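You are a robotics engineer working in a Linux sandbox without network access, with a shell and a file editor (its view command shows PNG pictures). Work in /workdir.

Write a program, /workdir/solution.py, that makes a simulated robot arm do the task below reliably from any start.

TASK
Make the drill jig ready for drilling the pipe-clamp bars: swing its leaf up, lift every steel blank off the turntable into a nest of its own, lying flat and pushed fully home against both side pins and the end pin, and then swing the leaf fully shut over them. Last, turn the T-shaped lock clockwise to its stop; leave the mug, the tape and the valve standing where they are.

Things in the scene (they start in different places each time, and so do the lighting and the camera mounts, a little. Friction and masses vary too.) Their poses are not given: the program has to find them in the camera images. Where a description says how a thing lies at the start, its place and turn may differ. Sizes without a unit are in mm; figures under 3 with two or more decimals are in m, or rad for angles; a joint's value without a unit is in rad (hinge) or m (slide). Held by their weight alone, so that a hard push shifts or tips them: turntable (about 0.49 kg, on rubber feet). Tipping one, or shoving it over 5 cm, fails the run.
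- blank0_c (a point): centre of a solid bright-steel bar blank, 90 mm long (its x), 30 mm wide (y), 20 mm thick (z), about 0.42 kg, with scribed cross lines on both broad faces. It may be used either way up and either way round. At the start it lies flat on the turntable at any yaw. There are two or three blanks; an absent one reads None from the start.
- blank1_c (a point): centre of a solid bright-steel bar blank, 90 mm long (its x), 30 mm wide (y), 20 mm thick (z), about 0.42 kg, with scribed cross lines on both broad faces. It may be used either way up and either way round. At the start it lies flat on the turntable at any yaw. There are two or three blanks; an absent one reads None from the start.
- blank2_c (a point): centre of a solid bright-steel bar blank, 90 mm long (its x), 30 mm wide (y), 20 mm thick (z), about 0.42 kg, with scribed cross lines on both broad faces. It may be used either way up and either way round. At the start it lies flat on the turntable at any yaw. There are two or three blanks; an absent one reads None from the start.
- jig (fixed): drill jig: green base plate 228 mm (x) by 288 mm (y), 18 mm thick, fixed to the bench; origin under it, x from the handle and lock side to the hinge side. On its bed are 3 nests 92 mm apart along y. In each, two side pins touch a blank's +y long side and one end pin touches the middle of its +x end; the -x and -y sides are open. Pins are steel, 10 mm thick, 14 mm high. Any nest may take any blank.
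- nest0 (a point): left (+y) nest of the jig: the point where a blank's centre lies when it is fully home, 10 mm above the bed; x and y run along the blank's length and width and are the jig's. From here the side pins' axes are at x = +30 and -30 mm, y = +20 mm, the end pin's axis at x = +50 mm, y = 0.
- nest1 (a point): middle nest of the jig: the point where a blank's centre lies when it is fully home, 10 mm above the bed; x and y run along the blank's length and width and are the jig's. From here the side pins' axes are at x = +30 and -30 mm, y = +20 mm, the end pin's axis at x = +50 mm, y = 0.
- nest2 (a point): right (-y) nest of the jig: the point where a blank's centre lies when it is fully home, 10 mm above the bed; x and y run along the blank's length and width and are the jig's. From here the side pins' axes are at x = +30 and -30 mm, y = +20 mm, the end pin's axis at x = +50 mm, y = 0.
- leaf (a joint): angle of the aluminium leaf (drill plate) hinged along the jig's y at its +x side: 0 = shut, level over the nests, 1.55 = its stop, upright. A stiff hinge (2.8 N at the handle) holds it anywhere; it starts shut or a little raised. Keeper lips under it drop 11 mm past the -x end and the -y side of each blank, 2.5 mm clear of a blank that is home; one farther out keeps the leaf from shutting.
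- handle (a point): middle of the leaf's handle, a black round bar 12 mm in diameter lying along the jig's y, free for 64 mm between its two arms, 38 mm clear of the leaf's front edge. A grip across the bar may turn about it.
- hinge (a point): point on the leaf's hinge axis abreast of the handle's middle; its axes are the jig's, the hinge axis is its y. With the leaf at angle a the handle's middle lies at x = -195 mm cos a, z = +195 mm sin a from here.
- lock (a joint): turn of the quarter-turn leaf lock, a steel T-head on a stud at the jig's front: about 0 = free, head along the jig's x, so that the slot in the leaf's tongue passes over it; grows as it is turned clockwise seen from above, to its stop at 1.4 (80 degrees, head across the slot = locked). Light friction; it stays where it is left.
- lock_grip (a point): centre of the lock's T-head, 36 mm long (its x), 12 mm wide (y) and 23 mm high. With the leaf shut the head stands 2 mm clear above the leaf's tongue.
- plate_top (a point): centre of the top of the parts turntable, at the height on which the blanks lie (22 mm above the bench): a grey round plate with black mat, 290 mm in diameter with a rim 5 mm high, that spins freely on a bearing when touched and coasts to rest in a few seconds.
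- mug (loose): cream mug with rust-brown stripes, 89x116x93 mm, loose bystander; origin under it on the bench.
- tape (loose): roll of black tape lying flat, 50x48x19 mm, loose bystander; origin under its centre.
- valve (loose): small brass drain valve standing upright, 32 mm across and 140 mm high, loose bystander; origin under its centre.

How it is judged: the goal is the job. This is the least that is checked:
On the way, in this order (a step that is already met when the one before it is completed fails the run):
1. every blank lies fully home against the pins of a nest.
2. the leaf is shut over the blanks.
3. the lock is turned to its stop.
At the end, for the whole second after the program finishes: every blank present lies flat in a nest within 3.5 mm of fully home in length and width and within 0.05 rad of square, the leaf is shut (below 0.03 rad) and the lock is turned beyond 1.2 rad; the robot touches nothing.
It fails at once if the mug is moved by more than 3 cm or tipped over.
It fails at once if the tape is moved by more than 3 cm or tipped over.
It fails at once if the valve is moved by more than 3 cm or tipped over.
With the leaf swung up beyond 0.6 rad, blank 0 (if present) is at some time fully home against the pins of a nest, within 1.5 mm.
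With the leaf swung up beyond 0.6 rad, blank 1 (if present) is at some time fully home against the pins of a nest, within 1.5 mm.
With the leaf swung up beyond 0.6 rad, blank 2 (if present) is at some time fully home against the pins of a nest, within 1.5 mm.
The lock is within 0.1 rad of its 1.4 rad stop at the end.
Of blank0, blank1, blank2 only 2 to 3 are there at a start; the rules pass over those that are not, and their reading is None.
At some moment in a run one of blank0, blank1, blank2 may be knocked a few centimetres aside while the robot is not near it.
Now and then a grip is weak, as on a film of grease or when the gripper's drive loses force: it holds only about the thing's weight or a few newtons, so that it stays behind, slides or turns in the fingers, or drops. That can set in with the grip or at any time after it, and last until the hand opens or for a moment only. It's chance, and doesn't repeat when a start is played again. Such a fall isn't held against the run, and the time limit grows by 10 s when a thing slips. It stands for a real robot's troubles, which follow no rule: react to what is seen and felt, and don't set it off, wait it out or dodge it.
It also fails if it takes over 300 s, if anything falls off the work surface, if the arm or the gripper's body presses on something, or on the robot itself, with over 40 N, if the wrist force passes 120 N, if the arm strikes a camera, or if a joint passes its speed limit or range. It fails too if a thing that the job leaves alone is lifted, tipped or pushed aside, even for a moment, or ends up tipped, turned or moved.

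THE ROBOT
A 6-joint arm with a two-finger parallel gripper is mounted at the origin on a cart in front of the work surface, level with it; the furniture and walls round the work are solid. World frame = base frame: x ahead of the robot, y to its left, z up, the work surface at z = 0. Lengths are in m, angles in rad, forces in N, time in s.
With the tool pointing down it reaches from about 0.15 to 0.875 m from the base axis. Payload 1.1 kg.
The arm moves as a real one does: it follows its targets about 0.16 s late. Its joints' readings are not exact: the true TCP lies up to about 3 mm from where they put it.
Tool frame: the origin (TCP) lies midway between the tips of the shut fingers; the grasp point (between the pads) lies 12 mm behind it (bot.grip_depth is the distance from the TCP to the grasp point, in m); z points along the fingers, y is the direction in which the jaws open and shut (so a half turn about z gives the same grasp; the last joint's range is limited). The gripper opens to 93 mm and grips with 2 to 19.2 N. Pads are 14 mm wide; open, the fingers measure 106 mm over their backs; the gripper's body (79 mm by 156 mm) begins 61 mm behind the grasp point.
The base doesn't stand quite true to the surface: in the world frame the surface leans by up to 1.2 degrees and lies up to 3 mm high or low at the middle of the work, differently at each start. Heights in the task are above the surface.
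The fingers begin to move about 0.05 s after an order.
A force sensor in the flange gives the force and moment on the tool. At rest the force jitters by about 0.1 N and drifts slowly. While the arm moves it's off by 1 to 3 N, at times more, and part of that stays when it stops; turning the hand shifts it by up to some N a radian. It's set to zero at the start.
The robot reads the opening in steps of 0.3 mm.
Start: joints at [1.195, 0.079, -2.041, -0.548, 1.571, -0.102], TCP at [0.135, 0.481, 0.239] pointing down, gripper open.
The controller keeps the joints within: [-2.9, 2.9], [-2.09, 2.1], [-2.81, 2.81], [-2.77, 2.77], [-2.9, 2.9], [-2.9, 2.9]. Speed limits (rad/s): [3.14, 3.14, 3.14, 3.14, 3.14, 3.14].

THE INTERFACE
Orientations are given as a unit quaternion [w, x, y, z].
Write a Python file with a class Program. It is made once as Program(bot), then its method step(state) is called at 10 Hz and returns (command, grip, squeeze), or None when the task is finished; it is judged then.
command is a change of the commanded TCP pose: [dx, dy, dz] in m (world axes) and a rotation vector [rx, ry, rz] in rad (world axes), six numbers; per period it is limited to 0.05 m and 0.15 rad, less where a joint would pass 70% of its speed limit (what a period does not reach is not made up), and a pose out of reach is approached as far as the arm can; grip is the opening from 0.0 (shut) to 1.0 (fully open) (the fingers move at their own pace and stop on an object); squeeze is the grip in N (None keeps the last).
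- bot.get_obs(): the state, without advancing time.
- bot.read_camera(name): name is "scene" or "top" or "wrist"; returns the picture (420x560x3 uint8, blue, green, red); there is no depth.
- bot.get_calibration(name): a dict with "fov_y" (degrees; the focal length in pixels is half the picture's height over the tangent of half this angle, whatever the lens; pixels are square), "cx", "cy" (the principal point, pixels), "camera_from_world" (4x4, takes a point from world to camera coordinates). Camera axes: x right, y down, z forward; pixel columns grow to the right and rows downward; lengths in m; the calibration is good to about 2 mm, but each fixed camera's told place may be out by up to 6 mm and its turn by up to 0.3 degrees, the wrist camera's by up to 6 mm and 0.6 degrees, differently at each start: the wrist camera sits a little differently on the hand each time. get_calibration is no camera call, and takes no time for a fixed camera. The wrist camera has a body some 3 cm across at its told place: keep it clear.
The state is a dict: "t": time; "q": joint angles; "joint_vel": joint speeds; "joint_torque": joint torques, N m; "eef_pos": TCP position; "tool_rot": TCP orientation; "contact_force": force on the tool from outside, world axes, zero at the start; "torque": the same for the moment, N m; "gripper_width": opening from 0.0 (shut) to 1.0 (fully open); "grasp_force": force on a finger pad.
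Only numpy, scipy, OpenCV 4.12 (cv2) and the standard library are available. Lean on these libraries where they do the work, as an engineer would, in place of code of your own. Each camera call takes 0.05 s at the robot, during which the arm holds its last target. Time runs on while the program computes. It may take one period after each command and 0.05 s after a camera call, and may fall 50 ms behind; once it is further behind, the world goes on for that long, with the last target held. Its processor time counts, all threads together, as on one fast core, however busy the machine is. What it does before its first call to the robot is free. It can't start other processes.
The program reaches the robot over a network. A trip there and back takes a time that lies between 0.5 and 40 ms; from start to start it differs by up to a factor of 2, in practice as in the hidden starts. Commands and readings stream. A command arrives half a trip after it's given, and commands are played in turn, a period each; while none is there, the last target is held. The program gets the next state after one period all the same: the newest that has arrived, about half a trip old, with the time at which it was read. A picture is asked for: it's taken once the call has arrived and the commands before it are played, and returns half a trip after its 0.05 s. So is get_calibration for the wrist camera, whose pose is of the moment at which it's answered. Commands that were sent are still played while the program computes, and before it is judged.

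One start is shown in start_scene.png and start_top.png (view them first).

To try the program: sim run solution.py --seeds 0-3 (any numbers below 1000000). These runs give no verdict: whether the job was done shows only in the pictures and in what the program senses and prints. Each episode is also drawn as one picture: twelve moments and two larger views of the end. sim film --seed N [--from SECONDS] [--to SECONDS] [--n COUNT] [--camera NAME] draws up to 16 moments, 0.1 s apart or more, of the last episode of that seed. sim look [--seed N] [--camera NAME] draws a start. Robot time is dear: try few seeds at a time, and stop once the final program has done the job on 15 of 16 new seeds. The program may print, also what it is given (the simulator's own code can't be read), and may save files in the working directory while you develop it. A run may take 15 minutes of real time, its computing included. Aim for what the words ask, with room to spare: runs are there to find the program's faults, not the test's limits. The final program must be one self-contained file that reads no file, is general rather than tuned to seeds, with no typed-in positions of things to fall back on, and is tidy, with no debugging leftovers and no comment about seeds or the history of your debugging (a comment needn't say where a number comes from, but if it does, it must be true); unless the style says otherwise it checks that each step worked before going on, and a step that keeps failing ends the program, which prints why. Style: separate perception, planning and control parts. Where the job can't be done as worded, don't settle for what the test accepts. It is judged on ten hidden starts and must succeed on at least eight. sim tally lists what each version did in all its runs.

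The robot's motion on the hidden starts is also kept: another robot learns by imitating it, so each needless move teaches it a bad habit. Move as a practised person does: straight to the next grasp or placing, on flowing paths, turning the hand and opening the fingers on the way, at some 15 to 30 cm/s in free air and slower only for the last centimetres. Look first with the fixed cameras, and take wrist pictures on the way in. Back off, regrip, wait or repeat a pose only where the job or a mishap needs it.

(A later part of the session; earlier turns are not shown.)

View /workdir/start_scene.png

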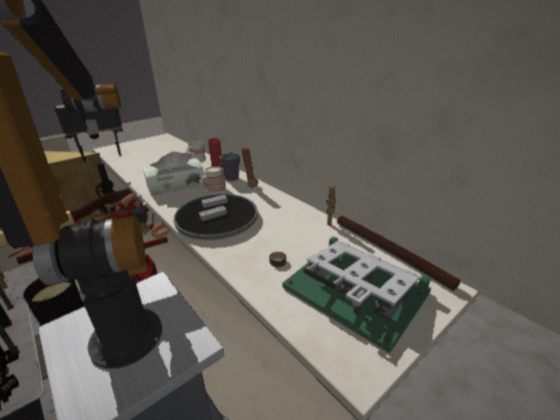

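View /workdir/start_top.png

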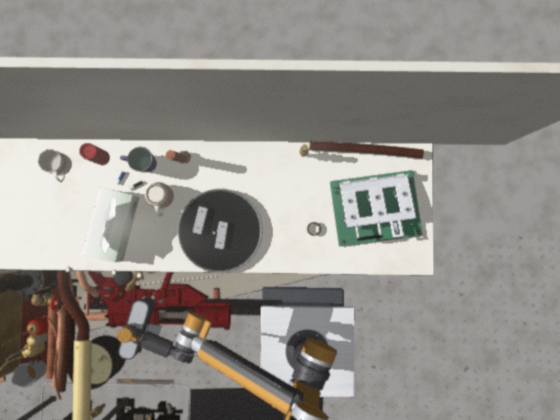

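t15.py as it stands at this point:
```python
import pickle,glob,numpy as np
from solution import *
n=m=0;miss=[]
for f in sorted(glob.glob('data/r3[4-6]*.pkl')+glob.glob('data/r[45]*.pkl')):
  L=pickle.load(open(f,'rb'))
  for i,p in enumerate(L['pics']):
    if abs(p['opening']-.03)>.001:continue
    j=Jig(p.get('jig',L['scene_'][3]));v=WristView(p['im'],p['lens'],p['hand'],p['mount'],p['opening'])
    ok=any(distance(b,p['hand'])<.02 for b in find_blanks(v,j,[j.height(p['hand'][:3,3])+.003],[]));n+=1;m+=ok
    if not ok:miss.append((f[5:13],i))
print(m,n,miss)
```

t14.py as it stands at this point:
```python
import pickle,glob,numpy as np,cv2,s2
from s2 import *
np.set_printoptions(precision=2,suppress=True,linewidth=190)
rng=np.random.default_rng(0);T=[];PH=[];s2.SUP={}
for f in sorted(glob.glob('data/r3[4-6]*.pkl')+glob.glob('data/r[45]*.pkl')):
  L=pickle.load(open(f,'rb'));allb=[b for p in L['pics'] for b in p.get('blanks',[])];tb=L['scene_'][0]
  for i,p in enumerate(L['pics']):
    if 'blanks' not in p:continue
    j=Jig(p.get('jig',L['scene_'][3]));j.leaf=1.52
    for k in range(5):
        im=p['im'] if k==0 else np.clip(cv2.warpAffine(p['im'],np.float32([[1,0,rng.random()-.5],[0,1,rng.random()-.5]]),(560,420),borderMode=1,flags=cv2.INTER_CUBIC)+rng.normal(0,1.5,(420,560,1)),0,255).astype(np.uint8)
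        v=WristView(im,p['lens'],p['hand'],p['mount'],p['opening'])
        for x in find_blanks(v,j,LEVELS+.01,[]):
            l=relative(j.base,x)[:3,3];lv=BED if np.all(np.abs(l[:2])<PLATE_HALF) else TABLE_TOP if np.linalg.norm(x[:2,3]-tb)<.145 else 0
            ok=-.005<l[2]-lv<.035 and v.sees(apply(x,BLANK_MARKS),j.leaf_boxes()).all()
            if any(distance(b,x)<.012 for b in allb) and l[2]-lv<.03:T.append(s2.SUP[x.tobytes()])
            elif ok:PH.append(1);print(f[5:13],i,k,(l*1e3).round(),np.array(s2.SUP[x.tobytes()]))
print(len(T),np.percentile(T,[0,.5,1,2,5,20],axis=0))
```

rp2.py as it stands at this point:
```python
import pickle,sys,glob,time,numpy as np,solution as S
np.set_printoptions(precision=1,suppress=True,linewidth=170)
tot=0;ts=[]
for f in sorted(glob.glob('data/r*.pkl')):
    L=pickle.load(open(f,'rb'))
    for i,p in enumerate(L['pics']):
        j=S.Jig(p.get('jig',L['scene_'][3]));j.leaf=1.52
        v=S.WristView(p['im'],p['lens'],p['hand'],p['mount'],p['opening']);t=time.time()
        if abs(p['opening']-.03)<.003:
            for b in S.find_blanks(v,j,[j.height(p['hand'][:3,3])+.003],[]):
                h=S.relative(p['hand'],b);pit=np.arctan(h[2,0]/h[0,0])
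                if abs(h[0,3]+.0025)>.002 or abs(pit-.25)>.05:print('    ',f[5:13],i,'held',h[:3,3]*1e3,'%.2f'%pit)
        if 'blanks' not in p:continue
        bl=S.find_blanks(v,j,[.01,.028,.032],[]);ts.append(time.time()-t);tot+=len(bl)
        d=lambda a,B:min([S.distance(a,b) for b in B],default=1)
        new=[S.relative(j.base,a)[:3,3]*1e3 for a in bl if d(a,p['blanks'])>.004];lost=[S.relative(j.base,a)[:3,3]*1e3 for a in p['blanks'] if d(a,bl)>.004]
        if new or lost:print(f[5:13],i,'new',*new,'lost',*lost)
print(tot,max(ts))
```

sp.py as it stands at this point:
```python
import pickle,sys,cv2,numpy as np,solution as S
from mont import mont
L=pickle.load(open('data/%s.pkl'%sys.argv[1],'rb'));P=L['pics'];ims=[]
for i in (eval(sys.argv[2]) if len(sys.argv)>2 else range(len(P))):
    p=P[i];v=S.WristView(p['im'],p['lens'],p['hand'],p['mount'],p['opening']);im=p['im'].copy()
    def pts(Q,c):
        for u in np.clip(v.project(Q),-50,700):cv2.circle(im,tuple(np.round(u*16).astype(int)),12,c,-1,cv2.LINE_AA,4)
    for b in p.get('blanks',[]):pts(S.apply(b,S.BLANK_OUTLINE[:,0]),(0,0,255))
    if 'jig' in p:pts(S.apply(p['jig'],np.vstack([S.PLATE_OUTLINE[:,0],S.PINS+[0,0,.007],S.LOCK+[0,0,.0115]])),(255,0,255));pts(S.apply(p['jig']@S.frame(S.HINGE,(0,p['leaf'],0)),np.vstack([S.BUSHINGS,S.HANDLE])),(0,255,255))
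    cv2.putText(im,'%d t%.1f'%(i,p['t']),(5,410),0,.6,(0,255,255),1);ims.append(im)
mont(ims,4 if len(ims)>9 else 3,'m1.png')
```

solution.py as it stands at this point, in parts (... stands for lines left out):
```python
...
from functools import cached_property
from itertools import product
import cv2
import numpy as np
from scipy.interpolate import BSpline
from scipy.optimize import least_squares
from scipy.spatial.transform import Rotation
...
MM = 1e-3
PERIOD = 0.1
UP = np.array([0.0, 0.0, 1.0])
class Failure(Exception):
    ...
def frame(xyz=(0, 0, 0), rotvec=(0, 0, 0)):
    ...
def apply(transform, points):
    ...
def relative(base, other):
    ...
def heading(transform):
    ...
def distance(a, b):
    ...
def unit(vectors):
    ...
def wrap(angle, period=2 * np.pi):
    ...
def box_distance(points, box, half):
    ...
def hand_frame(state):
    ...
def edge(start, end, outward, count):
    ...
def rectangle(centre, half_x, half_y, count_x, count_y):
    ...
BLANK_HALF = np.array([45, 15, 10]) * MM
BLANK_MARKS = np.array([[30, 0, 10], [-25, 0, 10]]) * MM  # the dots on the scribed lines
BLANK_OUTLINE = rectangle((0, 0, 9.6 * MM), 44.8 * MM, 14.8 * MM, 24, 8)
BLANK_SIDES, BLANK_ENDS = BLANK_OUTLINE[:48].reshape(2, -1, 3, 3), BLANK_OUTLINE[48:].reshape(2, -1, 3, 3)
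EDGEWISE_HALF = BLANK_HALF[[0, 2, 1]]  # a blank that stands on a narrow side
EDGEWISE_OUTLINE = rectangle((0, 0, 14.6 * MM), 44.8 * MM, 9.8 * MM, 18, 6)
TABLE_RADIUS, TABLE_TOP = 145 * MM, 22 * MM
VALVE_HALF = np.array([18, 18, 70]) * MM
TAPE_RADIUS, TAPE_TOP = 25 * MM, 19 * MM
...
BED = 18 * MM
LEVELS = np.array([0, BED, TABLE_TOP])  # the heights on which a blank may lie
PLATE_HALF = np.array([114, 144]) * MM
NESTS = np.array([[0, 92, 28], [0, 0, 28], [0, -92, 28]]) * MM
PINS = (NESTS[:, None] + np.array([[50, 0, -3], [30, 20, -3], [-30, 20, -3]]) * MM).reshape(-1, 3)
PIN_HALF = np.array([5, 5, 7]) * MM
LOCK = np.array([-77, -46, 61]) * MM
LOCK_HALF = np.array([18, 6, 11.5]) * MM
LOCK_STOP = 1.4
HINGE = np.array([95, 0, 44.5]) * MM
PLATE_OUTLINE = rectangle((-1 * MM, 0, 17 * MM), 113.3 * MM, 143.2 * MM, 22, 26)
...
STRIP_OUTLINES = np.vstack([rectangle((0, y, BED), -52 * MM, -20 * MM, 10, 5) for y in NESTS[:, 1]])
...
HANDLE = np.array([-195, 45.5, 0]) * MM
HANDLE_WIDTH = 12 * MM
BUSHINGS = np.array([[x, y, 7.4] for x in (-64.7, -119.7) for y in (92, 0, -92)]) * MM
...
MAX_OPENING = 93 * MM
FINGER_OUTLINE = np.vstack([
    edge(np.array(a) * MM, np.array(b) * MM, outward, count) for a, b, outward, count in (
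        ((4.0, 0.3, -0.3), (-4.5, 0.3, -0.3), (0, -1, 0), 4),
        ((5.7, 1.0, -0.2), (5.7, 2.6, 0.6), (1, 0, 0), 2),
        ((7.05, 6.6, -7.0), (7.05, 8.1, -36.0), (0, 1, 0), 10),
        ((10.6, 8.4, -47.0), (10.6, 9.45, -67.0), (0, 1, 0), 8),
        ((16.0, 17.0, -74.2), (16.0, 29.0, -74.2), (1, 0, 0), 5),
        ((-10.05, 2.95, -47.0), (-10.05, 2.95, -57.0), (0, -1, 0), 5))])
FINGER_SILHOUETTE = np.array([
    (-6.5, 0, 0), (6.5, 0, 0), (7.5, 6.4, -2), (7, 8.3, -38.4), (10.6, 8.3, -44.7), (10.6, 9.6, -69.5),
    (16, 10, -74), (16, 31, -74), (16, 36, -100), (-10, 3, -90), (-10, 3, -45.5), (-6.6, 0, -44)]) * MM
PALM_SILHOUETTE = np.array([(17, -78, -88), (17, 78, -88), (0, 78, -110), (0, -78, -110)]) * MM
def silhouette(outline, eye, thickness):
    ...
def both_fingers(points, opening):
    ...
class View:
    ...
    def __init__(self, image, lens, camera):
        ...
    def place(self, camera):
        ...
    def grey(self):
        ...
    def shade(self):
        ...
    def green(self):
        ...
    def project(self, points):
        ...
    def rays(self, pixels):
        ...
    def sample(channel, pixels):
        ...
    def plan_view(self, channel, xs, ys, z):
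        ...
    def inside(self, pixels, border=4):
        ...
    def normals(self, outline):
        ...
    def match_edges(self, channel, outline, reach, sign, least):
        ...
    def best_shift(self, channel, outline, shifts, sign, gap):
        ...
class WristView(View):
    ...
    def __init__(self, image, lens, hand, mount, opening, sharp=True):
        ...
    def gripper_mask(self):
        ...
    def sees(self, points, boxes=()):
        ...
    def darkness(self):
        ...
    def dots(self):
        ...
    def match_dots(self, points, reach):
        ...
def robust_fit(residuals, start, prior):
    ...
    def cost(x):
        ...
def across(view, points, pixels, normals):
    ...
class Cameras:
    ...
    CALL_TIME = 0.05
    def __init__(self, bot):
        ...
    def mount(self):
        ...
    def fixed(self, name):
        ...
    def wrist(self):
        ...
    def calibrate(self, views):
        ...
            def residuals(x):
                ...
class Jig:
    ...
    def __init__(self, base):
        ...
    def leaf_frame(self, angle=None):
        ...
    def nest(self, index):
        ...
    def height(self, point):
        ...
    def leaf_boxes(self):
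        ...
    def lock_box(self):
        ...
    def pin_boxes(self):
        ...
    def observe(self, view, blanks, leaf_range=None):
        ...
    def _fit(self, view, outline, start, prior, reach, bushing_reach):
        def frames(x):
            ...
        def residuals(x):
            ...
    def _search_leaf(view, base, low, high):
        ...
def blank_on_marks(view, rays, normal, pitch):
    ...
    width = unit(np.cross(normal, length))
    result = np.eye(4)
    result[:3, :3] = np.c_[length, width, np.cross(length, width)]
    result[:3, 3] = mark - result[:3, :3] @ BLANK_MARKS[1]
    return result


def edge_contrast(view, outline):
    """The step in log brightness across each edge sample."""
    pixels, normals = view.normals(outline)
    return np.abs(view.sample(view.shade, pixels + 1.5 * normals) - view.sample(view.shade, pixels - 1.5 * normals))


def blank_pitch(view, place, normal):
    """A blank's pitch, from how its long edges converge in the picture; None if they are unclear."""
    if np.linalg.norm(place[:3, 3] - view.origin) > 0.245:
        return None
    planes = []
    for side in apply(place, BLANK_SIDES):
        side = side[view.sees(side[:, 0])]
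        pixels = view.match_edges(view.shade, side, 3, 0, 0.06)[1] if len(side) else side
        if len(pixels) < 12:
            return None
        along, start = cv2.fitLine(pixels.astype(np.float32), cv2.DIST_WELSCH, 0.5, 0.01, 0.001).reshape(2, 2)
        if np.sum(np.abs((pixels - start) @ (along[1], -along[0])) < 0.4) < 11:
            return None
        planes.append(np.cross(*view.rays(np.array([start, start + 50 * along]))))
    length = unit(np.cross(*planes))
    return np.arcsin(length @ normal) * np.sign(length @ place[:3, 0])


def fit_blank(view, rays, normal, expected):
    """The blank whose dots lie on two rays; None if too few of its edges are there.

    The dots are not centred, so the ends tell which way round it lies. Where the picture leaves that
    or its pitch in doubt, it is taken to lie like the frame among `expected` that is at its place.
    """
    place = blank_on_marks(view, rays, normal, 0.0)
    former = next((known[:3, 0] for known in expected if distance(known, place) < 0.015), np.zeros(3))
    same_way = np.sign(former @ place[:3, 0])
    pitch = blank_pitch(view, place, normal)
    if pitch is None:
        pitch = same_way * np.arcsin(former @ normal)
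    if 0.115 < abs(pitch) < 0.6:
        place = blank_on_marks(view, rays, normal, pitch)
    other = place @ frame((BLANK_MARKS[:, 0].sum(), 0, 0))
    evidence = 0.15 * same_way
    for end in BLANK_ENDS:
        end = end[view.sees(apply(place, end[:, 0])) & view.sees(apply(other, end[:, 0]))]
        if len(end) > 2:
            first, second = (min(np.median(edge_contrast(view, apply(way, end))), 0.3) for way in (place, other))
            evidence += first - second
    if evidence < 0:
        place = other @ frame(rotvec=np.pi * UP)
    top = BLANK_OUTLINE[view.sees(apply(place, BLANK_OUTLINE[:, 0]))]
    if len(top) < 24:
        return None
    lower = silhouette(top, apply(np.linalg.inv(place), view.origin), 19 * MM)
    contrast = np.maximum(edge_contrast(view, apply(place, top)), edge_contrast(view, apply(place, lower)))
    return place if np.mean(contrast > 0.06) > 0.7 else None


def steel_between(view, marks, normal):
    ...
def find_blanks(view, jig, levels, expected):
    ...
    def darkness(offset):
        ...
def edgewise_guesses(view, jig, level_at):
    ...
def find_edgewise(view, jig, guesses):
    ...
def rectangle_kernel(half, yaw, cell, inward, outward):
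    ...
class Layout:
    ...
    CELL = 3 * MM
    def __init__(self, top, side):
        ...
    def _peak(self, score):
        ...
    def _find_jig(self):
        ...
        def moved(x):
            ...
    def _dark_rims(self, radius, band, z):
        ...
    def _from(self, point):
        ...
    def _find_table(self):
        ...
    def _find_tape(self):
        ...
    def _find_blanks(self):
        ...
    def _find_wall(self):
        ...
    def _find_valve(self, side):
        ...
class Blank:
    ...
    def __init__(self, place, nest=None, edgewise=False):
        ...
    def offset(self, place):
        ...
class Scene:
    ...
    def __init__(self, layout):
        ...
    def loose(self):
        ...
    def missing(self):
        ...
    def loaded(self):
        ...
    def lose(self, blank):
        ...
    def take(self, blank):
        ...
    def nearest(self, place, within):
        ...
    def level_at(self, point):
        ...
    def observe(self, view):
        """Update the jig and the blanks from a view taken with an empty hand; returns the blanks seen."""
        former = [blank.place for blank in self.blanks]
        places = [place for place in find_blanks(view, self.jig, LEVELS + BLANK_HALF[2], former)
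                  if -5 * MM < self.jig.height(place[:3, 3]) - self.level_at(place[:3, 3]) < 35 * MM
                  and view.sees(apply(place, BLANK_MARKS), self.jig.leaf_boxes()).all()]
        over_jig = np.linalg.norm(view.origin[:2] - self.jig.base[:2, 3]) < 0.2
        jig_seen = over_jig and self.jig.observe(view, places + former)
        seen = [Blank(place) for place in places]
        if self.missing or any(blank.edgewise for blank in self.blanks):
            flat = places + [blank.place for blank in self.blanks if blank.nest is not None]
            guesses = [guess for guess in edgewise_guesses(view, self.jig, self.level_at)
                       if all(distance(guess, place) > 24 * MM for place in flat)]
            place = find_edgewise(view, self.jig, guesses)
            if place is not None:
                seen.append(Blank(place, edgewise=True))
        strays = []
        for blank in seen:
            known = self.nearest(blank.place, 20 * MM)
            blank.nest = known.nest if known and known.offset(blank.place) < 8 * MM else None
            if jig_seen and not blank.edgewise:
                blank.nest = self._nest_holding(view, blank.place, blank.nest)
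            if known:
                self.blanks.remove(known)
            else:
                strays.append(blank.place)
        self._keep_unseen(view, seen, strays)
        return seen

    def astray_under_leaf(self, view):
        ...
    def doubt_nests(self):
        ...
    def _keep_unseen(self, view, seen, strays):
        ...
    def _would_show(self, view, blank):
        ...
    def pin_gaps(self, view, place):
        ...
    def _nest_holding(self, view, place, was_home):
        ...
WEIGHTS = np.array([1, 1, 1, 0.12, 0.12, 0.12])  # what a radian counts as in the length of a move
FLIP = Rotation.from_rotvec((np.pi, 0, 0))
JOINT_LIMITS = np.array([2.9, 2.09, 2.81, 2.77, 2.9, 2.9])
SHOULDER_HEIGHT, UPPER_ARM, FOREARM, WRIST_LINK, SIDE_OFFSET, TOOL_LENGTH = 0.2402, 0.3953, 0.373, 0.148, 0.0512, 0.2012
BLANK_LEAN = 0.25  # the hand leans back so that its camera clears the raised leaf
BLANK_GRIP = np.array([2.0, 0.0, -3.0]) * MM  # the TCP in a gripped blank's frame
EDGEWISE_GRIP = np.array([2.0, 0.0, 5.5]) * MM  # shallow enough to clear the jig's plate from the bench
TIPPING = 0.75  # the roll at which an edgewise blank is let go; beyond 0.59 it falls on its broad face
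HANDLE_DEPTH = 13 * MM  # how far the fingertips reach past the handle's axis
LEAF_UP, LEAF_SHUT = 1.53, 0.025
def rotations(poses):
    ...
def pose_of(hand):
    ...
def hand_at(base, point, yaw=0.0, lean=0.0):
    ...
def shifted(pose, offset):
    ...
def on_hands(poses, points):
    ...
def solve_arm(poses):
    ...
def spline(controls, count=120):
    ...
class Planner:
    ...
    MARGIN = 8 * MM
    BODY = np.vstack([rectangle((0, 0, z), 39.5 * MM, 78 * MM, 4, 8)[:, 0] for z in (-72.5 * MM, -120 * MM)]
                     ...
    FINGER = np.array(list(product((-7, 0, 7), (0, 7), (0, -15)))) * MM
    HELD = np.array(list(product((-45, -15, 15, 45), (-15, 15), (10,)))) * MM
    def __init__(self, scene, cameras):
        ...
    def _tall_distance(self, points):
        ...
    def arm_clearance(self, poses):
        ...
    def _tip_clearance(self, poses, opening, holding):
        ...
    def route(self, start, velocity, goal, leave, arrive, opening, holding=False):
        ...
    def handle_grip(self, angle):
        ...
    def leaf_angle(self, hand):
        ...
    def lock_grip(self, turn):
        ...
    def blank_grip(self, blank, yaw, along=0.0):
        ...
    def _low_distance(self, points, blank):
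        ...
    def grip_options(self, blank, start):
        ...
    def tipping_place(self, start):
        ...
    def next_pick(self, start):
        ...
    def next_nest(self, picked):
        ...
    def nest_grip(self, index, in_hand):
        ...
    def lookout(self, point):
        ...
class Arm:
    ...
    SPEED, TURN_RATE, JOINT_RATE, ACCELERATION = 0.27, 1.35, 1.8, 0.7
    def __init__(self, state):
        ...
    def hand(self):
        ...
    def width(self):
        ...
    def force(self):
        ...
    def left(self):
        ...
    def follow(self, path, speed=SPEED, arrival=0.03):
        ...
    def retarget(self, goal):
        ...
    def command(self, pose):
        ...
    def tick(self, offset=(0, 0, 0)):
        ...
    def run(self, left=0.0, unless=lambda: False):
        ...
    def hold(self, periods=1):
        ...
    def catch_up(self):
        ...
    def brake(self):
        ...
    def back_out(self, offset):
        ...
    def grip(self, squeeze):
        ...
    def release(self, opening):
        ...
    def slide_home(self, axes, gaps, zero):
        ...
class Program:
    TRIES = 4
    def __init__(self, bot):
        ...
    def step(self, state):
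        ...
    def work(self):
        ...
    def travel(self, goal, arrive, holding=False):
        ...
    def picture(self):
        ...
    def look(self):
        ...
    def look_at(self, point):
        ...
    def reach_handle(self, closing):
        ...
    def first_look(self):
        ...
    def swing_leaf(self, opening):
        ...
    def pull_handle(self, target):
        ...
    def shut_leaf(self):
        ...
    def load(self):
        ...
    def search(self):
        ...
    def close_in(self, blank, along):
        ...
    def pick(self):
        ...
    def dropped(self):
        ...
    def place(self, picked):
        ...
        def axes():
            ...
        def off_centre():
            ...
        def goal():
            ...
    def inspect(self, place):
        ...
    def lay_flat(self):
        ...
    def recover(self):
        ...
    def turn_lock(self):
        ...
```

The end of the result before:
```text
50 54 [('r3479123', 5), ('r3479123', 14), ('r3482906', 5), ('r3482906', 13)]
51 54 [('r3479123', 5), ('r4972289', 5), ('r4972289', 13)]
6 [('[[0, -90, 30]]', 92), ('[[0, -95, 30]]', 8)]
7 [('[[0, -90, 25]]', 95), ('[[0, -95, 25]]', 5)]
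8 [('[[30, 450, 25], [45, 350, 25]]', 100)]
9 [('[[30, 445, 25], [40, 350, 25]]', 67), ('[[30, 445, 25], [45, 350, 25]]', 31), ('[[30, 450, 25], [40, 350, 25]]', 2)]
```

```bash
cd /workdir && sed -e 's/^    return place if np.mean(contrast > 0.06) > 0.7 else None/    print(len(top),np.mean(contrast>.06),pitch,contrast.round(2))\n&/' solution.py > s2.py; python3 - <<'E'
import pickle,numpy as np
from s2 import *
np.set_printoptions(linewidth=200)
for r,i in(('r4972289',5),('r4972289',13),('r3479123',5)):
    p=pickle.load(open('data/%s.pkl'%r,'rb'))['pics'][i];j=Jig(p['jig']);v=WristView(p['im'],p['lens'],p['hand'],p['mount'],p['opening']);print(r,i,len(find_blanks(v,j,[j.height(p['hand'][:3,3])+.003],[])))
E
rm s2.py; python3 sp.py r4972289 "[5,9,13]"
```

View /workdir/m1.png

```text
35 0.6857142857142857 0.0 [0.48 0.47 0.44 0.48 0.52 0.46 0.48 0.51 0.49 0.06 0.07 0.06 0.26 0.26 0.3  0.3  0.28 0.28 0.29 0.03 0.03 0.03 0.05 0.05 0.   0.04 0.05 0.27 0.28 0.48 0.46 0.01 0.14 0.49 0.49]
r4972289 5 0
35 0.5714285714285714 0.0 [0.52 0.48 0.5  0.5  0.47 0.49 0.49 0.25 0.18 0.04 0.03 0.06 0.31 0.32 0.29 0.01 0.03 0.03 0.02 0.02 0.01 0.02 0.03 0.04 0.01 0.02 0.01 0.31 0.3  0.3  0.32 0.3  0.16 0.07 0.38]
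50 0.36 0.0 [0.02 0.16 0.03 0.26 0.16 0.23 0.04 0.06 0.01 0.12 0.31 0.12 0.27 0.16 0.16 0.03 0.07 0.12 0.18 0.   0.01 0.03 0.03 0.01 0.02 0.14 0.05 0.01 0.12 0.   0.02 0.   0.02 0.02 0.   0.07 0.01 0.01 0.26
 0.27 0.01 0.03 0.01 0.02 0.   0.03 0.01 0.   0.02 0.01]
r4972289 13 0
39 0.5128205128205128 0.0 [0.02 0.01 0.01 0.02 0.   0.01 0.01 0.   0.65 0.64 0.53 0.36 0.17 0.01 0.01 0.   0.05 0.02 0.05 0.03 0.01 0.02 0.49 0.56 0.42 0.28 0.22 0.09 0.   0.07 0.11 0.41 0.33 0.33 0.39 0.29 0.26 0.18 0.01]
33 0.30303030303030304 0.0 [0.   0.   0.   0.   0.01 0.1  0.03 0.52 0.02 0.01 0.01 0.01 0.03 0.02 0.02 0.56 0.51 0.21 0.03 0.01 0.18 0.26 0.04 0.04 0.01 0.06 0.04 0.03 0.01 0.12 0.05 0.07 0.25]
r3479123 5 0
```

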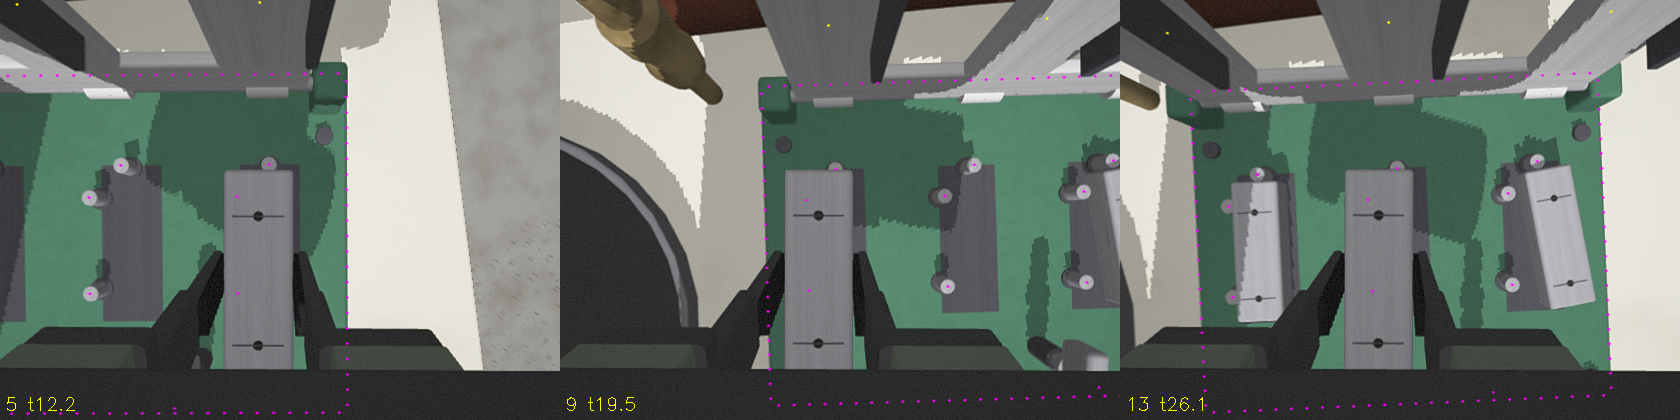

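```bash
cd /workdir && python3 - <<'E'
exec(open('ed.py').read())
between("def edge_contrast(","def blank_pitch(",'''def edge_contrast(view, outline):
    """The step in log brightness or in greenness across each edge sample."""
    pixels, normals = view.normals(outline)
    outside, inside = pixels + 1.5 * normals, pixels - 1.5 * normals
    return np.maximum(np.abs(view.sample(view.shade, outside) - view.sample(view.shade, inside)),
                      view.sample(view.green, outside) - view.sample(view.green, inside))


''')
save()
E
python3 t15.py; sed -e 's/^    return place if np.mean(contrast > 0.06) > 0.7 else None/    SUP[place.tobytes()]=[np.mean(contrast>.06),np.mean(contrast>.1),np.mean(contrast>.15)]\n    return place if np.mean(contrast>.06)>.4 else None/' solution.py > s2.py; python3 t14.py; rm s2.py; python3 sp.py r3479123 "[5]"; python3 rp2.py | grep "r[45][0-9]* "
```

View /workdir/m1.png

```text
53 54 [('r3479123', 5)]
r4444140 4 4 [-16. 483.  34.] [0.42 0.28 0.22]
r4509619 17 1 [ -64. -275.   48.] [0.54 0.32 0.16]
r4738815 16 1 [ -64. -270.   57.] [0.47 0.24 0.12]
1866 [[0.5  0.42 0.38]
 [0.81 0.73 0.58]
 [0.86 0.76 0.66]
 [0.9  0.86 0.7 ]
 [0.93 0.9  0.86]
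 [0.98 0.95 0.92]]
     r4450906 10 held [-0.8 -0.  -5.7] 0.37
     r4450906 17 held [ 0.4 -0.1 -4.5] 0.40
r4509619 6 new lost [ -47.  -119.4   33. ]
r4509619 7 new lost [ -46.5 -119.3   33. ]
r4509619 8 new lost [ -46.8 -118.1   33. ]
r4696079 6 new lost [ -82.1 -157.3   15. ]
r4696079 7 new lost [ -79.3 -158.6   15.4]
r4696079 10 new lost [ -83.8 -157.2   15. ]
r4696079 11 new lost [ -84.2 -155.1   15. ]
r4696079 12 new lost [ -83.8 -157.    16.5]
r4696079 15 new lost [ -72.7 -186.9   13.2]
r4696079 16 new lost [ -71.6 -185.9   13.2]
     r4722824 10 held [-0.3  0.1 -5.5] 0.25
     r4722824 18 held [ 0.2  0.  -6.2] 0.25
r4738815 5 new lost [ -29.5 -106.3   33. ]
r4738815 7 new lost [ -45.8 -109.2   33. ]
r4738815 8 new [-275.   -31.1   50.8] lost
r4738815 27 new [ -39.2 -109.4   28.1] lost
r4884735 3 new [ 25.1 530.4   9.9] lost
r4893767 13 new [-0.  -0.6 27.7] lost
     r4893767 16 held [ 8.   0.1 -0.9] 0.26
     r4897735 9 held [-0.1  0.  -3.5] 0.25
     r4897735 13 held [ 0.5 -0.  -4.7] 0.25
r4952773 7 new [-73.2 270.3  31.2] lost [-69.4 267.3  31. ]
     r4952773 13 held [-0.3 -0.  -3.4] 0.25
r5487351 6 new [  0.1 -92.   28. ] lost
     r5487351 14 held [-0.2  0.1 -5.1] 0.25
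```

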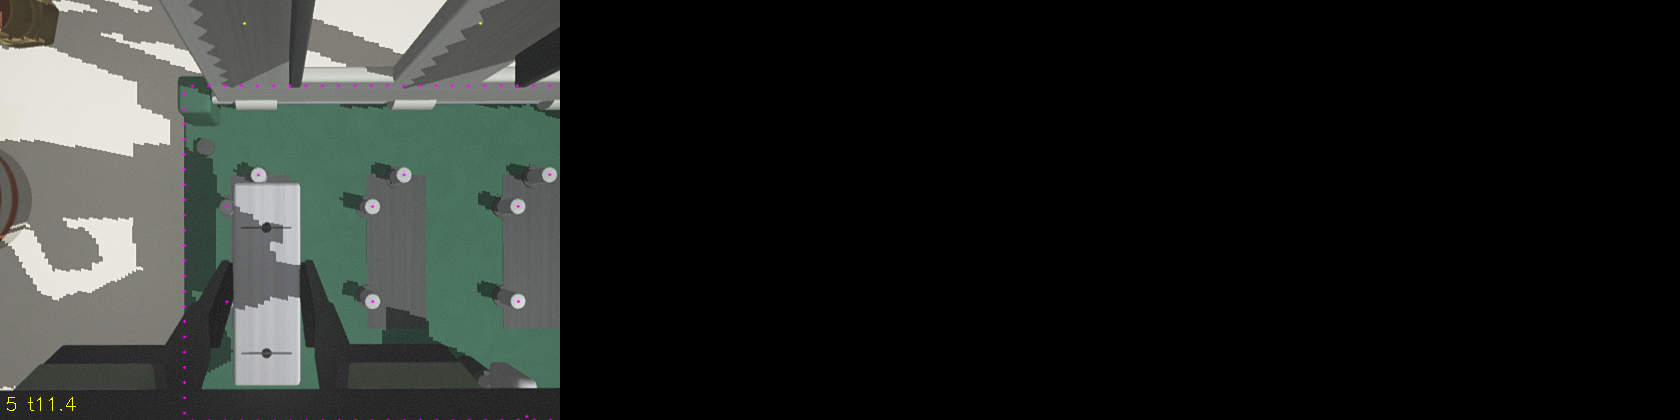

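```bash
cd /workdir && sed -i 's/if -5 \* MM < self.jig.height(place/if -8 * MM < self.jig.height(place/' solution.py && python3 -m pyflakes solution.py; md5sum solution.py; sim run solution.py --seeds 400-407
```

```text
b96d89795e277c140915129bd23009b0  solution.py
seed 400: ran (43.11 s, 0.51 s of it while the program computed)
  peaks (forces smoothed over 0.04 s; joint_speed as a share of its limit): {'wrist_N': 25.55, 'joint_speed': 0.44}
seed 401: ran (35.97 s, 0.44 s of it while the program computed)
  peaks (forces smoothed over 0.04 s; joint_speed as a share of its limit): {'wrist_N': 23.03, 'joint_speed': 0.43}
seed 402: ran (40.13 s, 0.44 s of it while the program computed)
  peaks (forces smoothed over 0.04 s; joint_speed as a share of its limit): {'wrist_N': 28.64, 'joint_speed': 0.43}
seed 403: ran (39.83 s, 0.44 s of it while the program computed)
  peaks (forces smoothed over 0.04 s; joint_speed as a share of its limit): {'wrist_N': 24.61, 'joint_speed': 0.43}
seed 404: ran (44.75 s, 0.53 s of it while the program computed)
  peaks (forces smoothed over 0.04 s; joint_speed as a share of its limit): {'wrist_N': 22.7, 'joint_speed': 0.57}
seed 405: ran (42.61 s, 0.45 s of it while the program computed)
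  peaks (forces smoothed over 0.04 s; joint_speed as a share of its limit): {'wrist_N': 28.03, 'joint_speed': 0.43}
seed 406: ran (45.87 s, 0.53 s of it while the program computed)
  peaks (forces smoothed over 0.04 s; joint_speed as a share of its limit): {'wrist_N': 23.3, 'joint_speed': 0.46}
seed 407: ran (41.96 s, 0.51 s of it while the program computed)
  peaks (forces smoothed over 0.04 s; joint_speed as a share of its limit): {'wrist_N': 22.64, 'joint_speed': 0.58}
seed 400 drawn, picture: /workdir/pics/film_57_400.png
seed 401 drawn, picture: /workdir/pics/film_57_401.png
seed 402 drawn, picture: /workdir/pics/film_57_402.png
seed 403 drawn, picture: /workdir/pics/film_57_403.png
seed 404 drawn, picture: /workdir/pics/film_57_404.png
seed 405 drawn, picture: /workdir/pics/film_57_405.png
seed 406 drawn, picture: /workdir/pics/film_57_406.png
seed 407 drawn, picture: /workdir/pics/film_57_407.png
8 run
```

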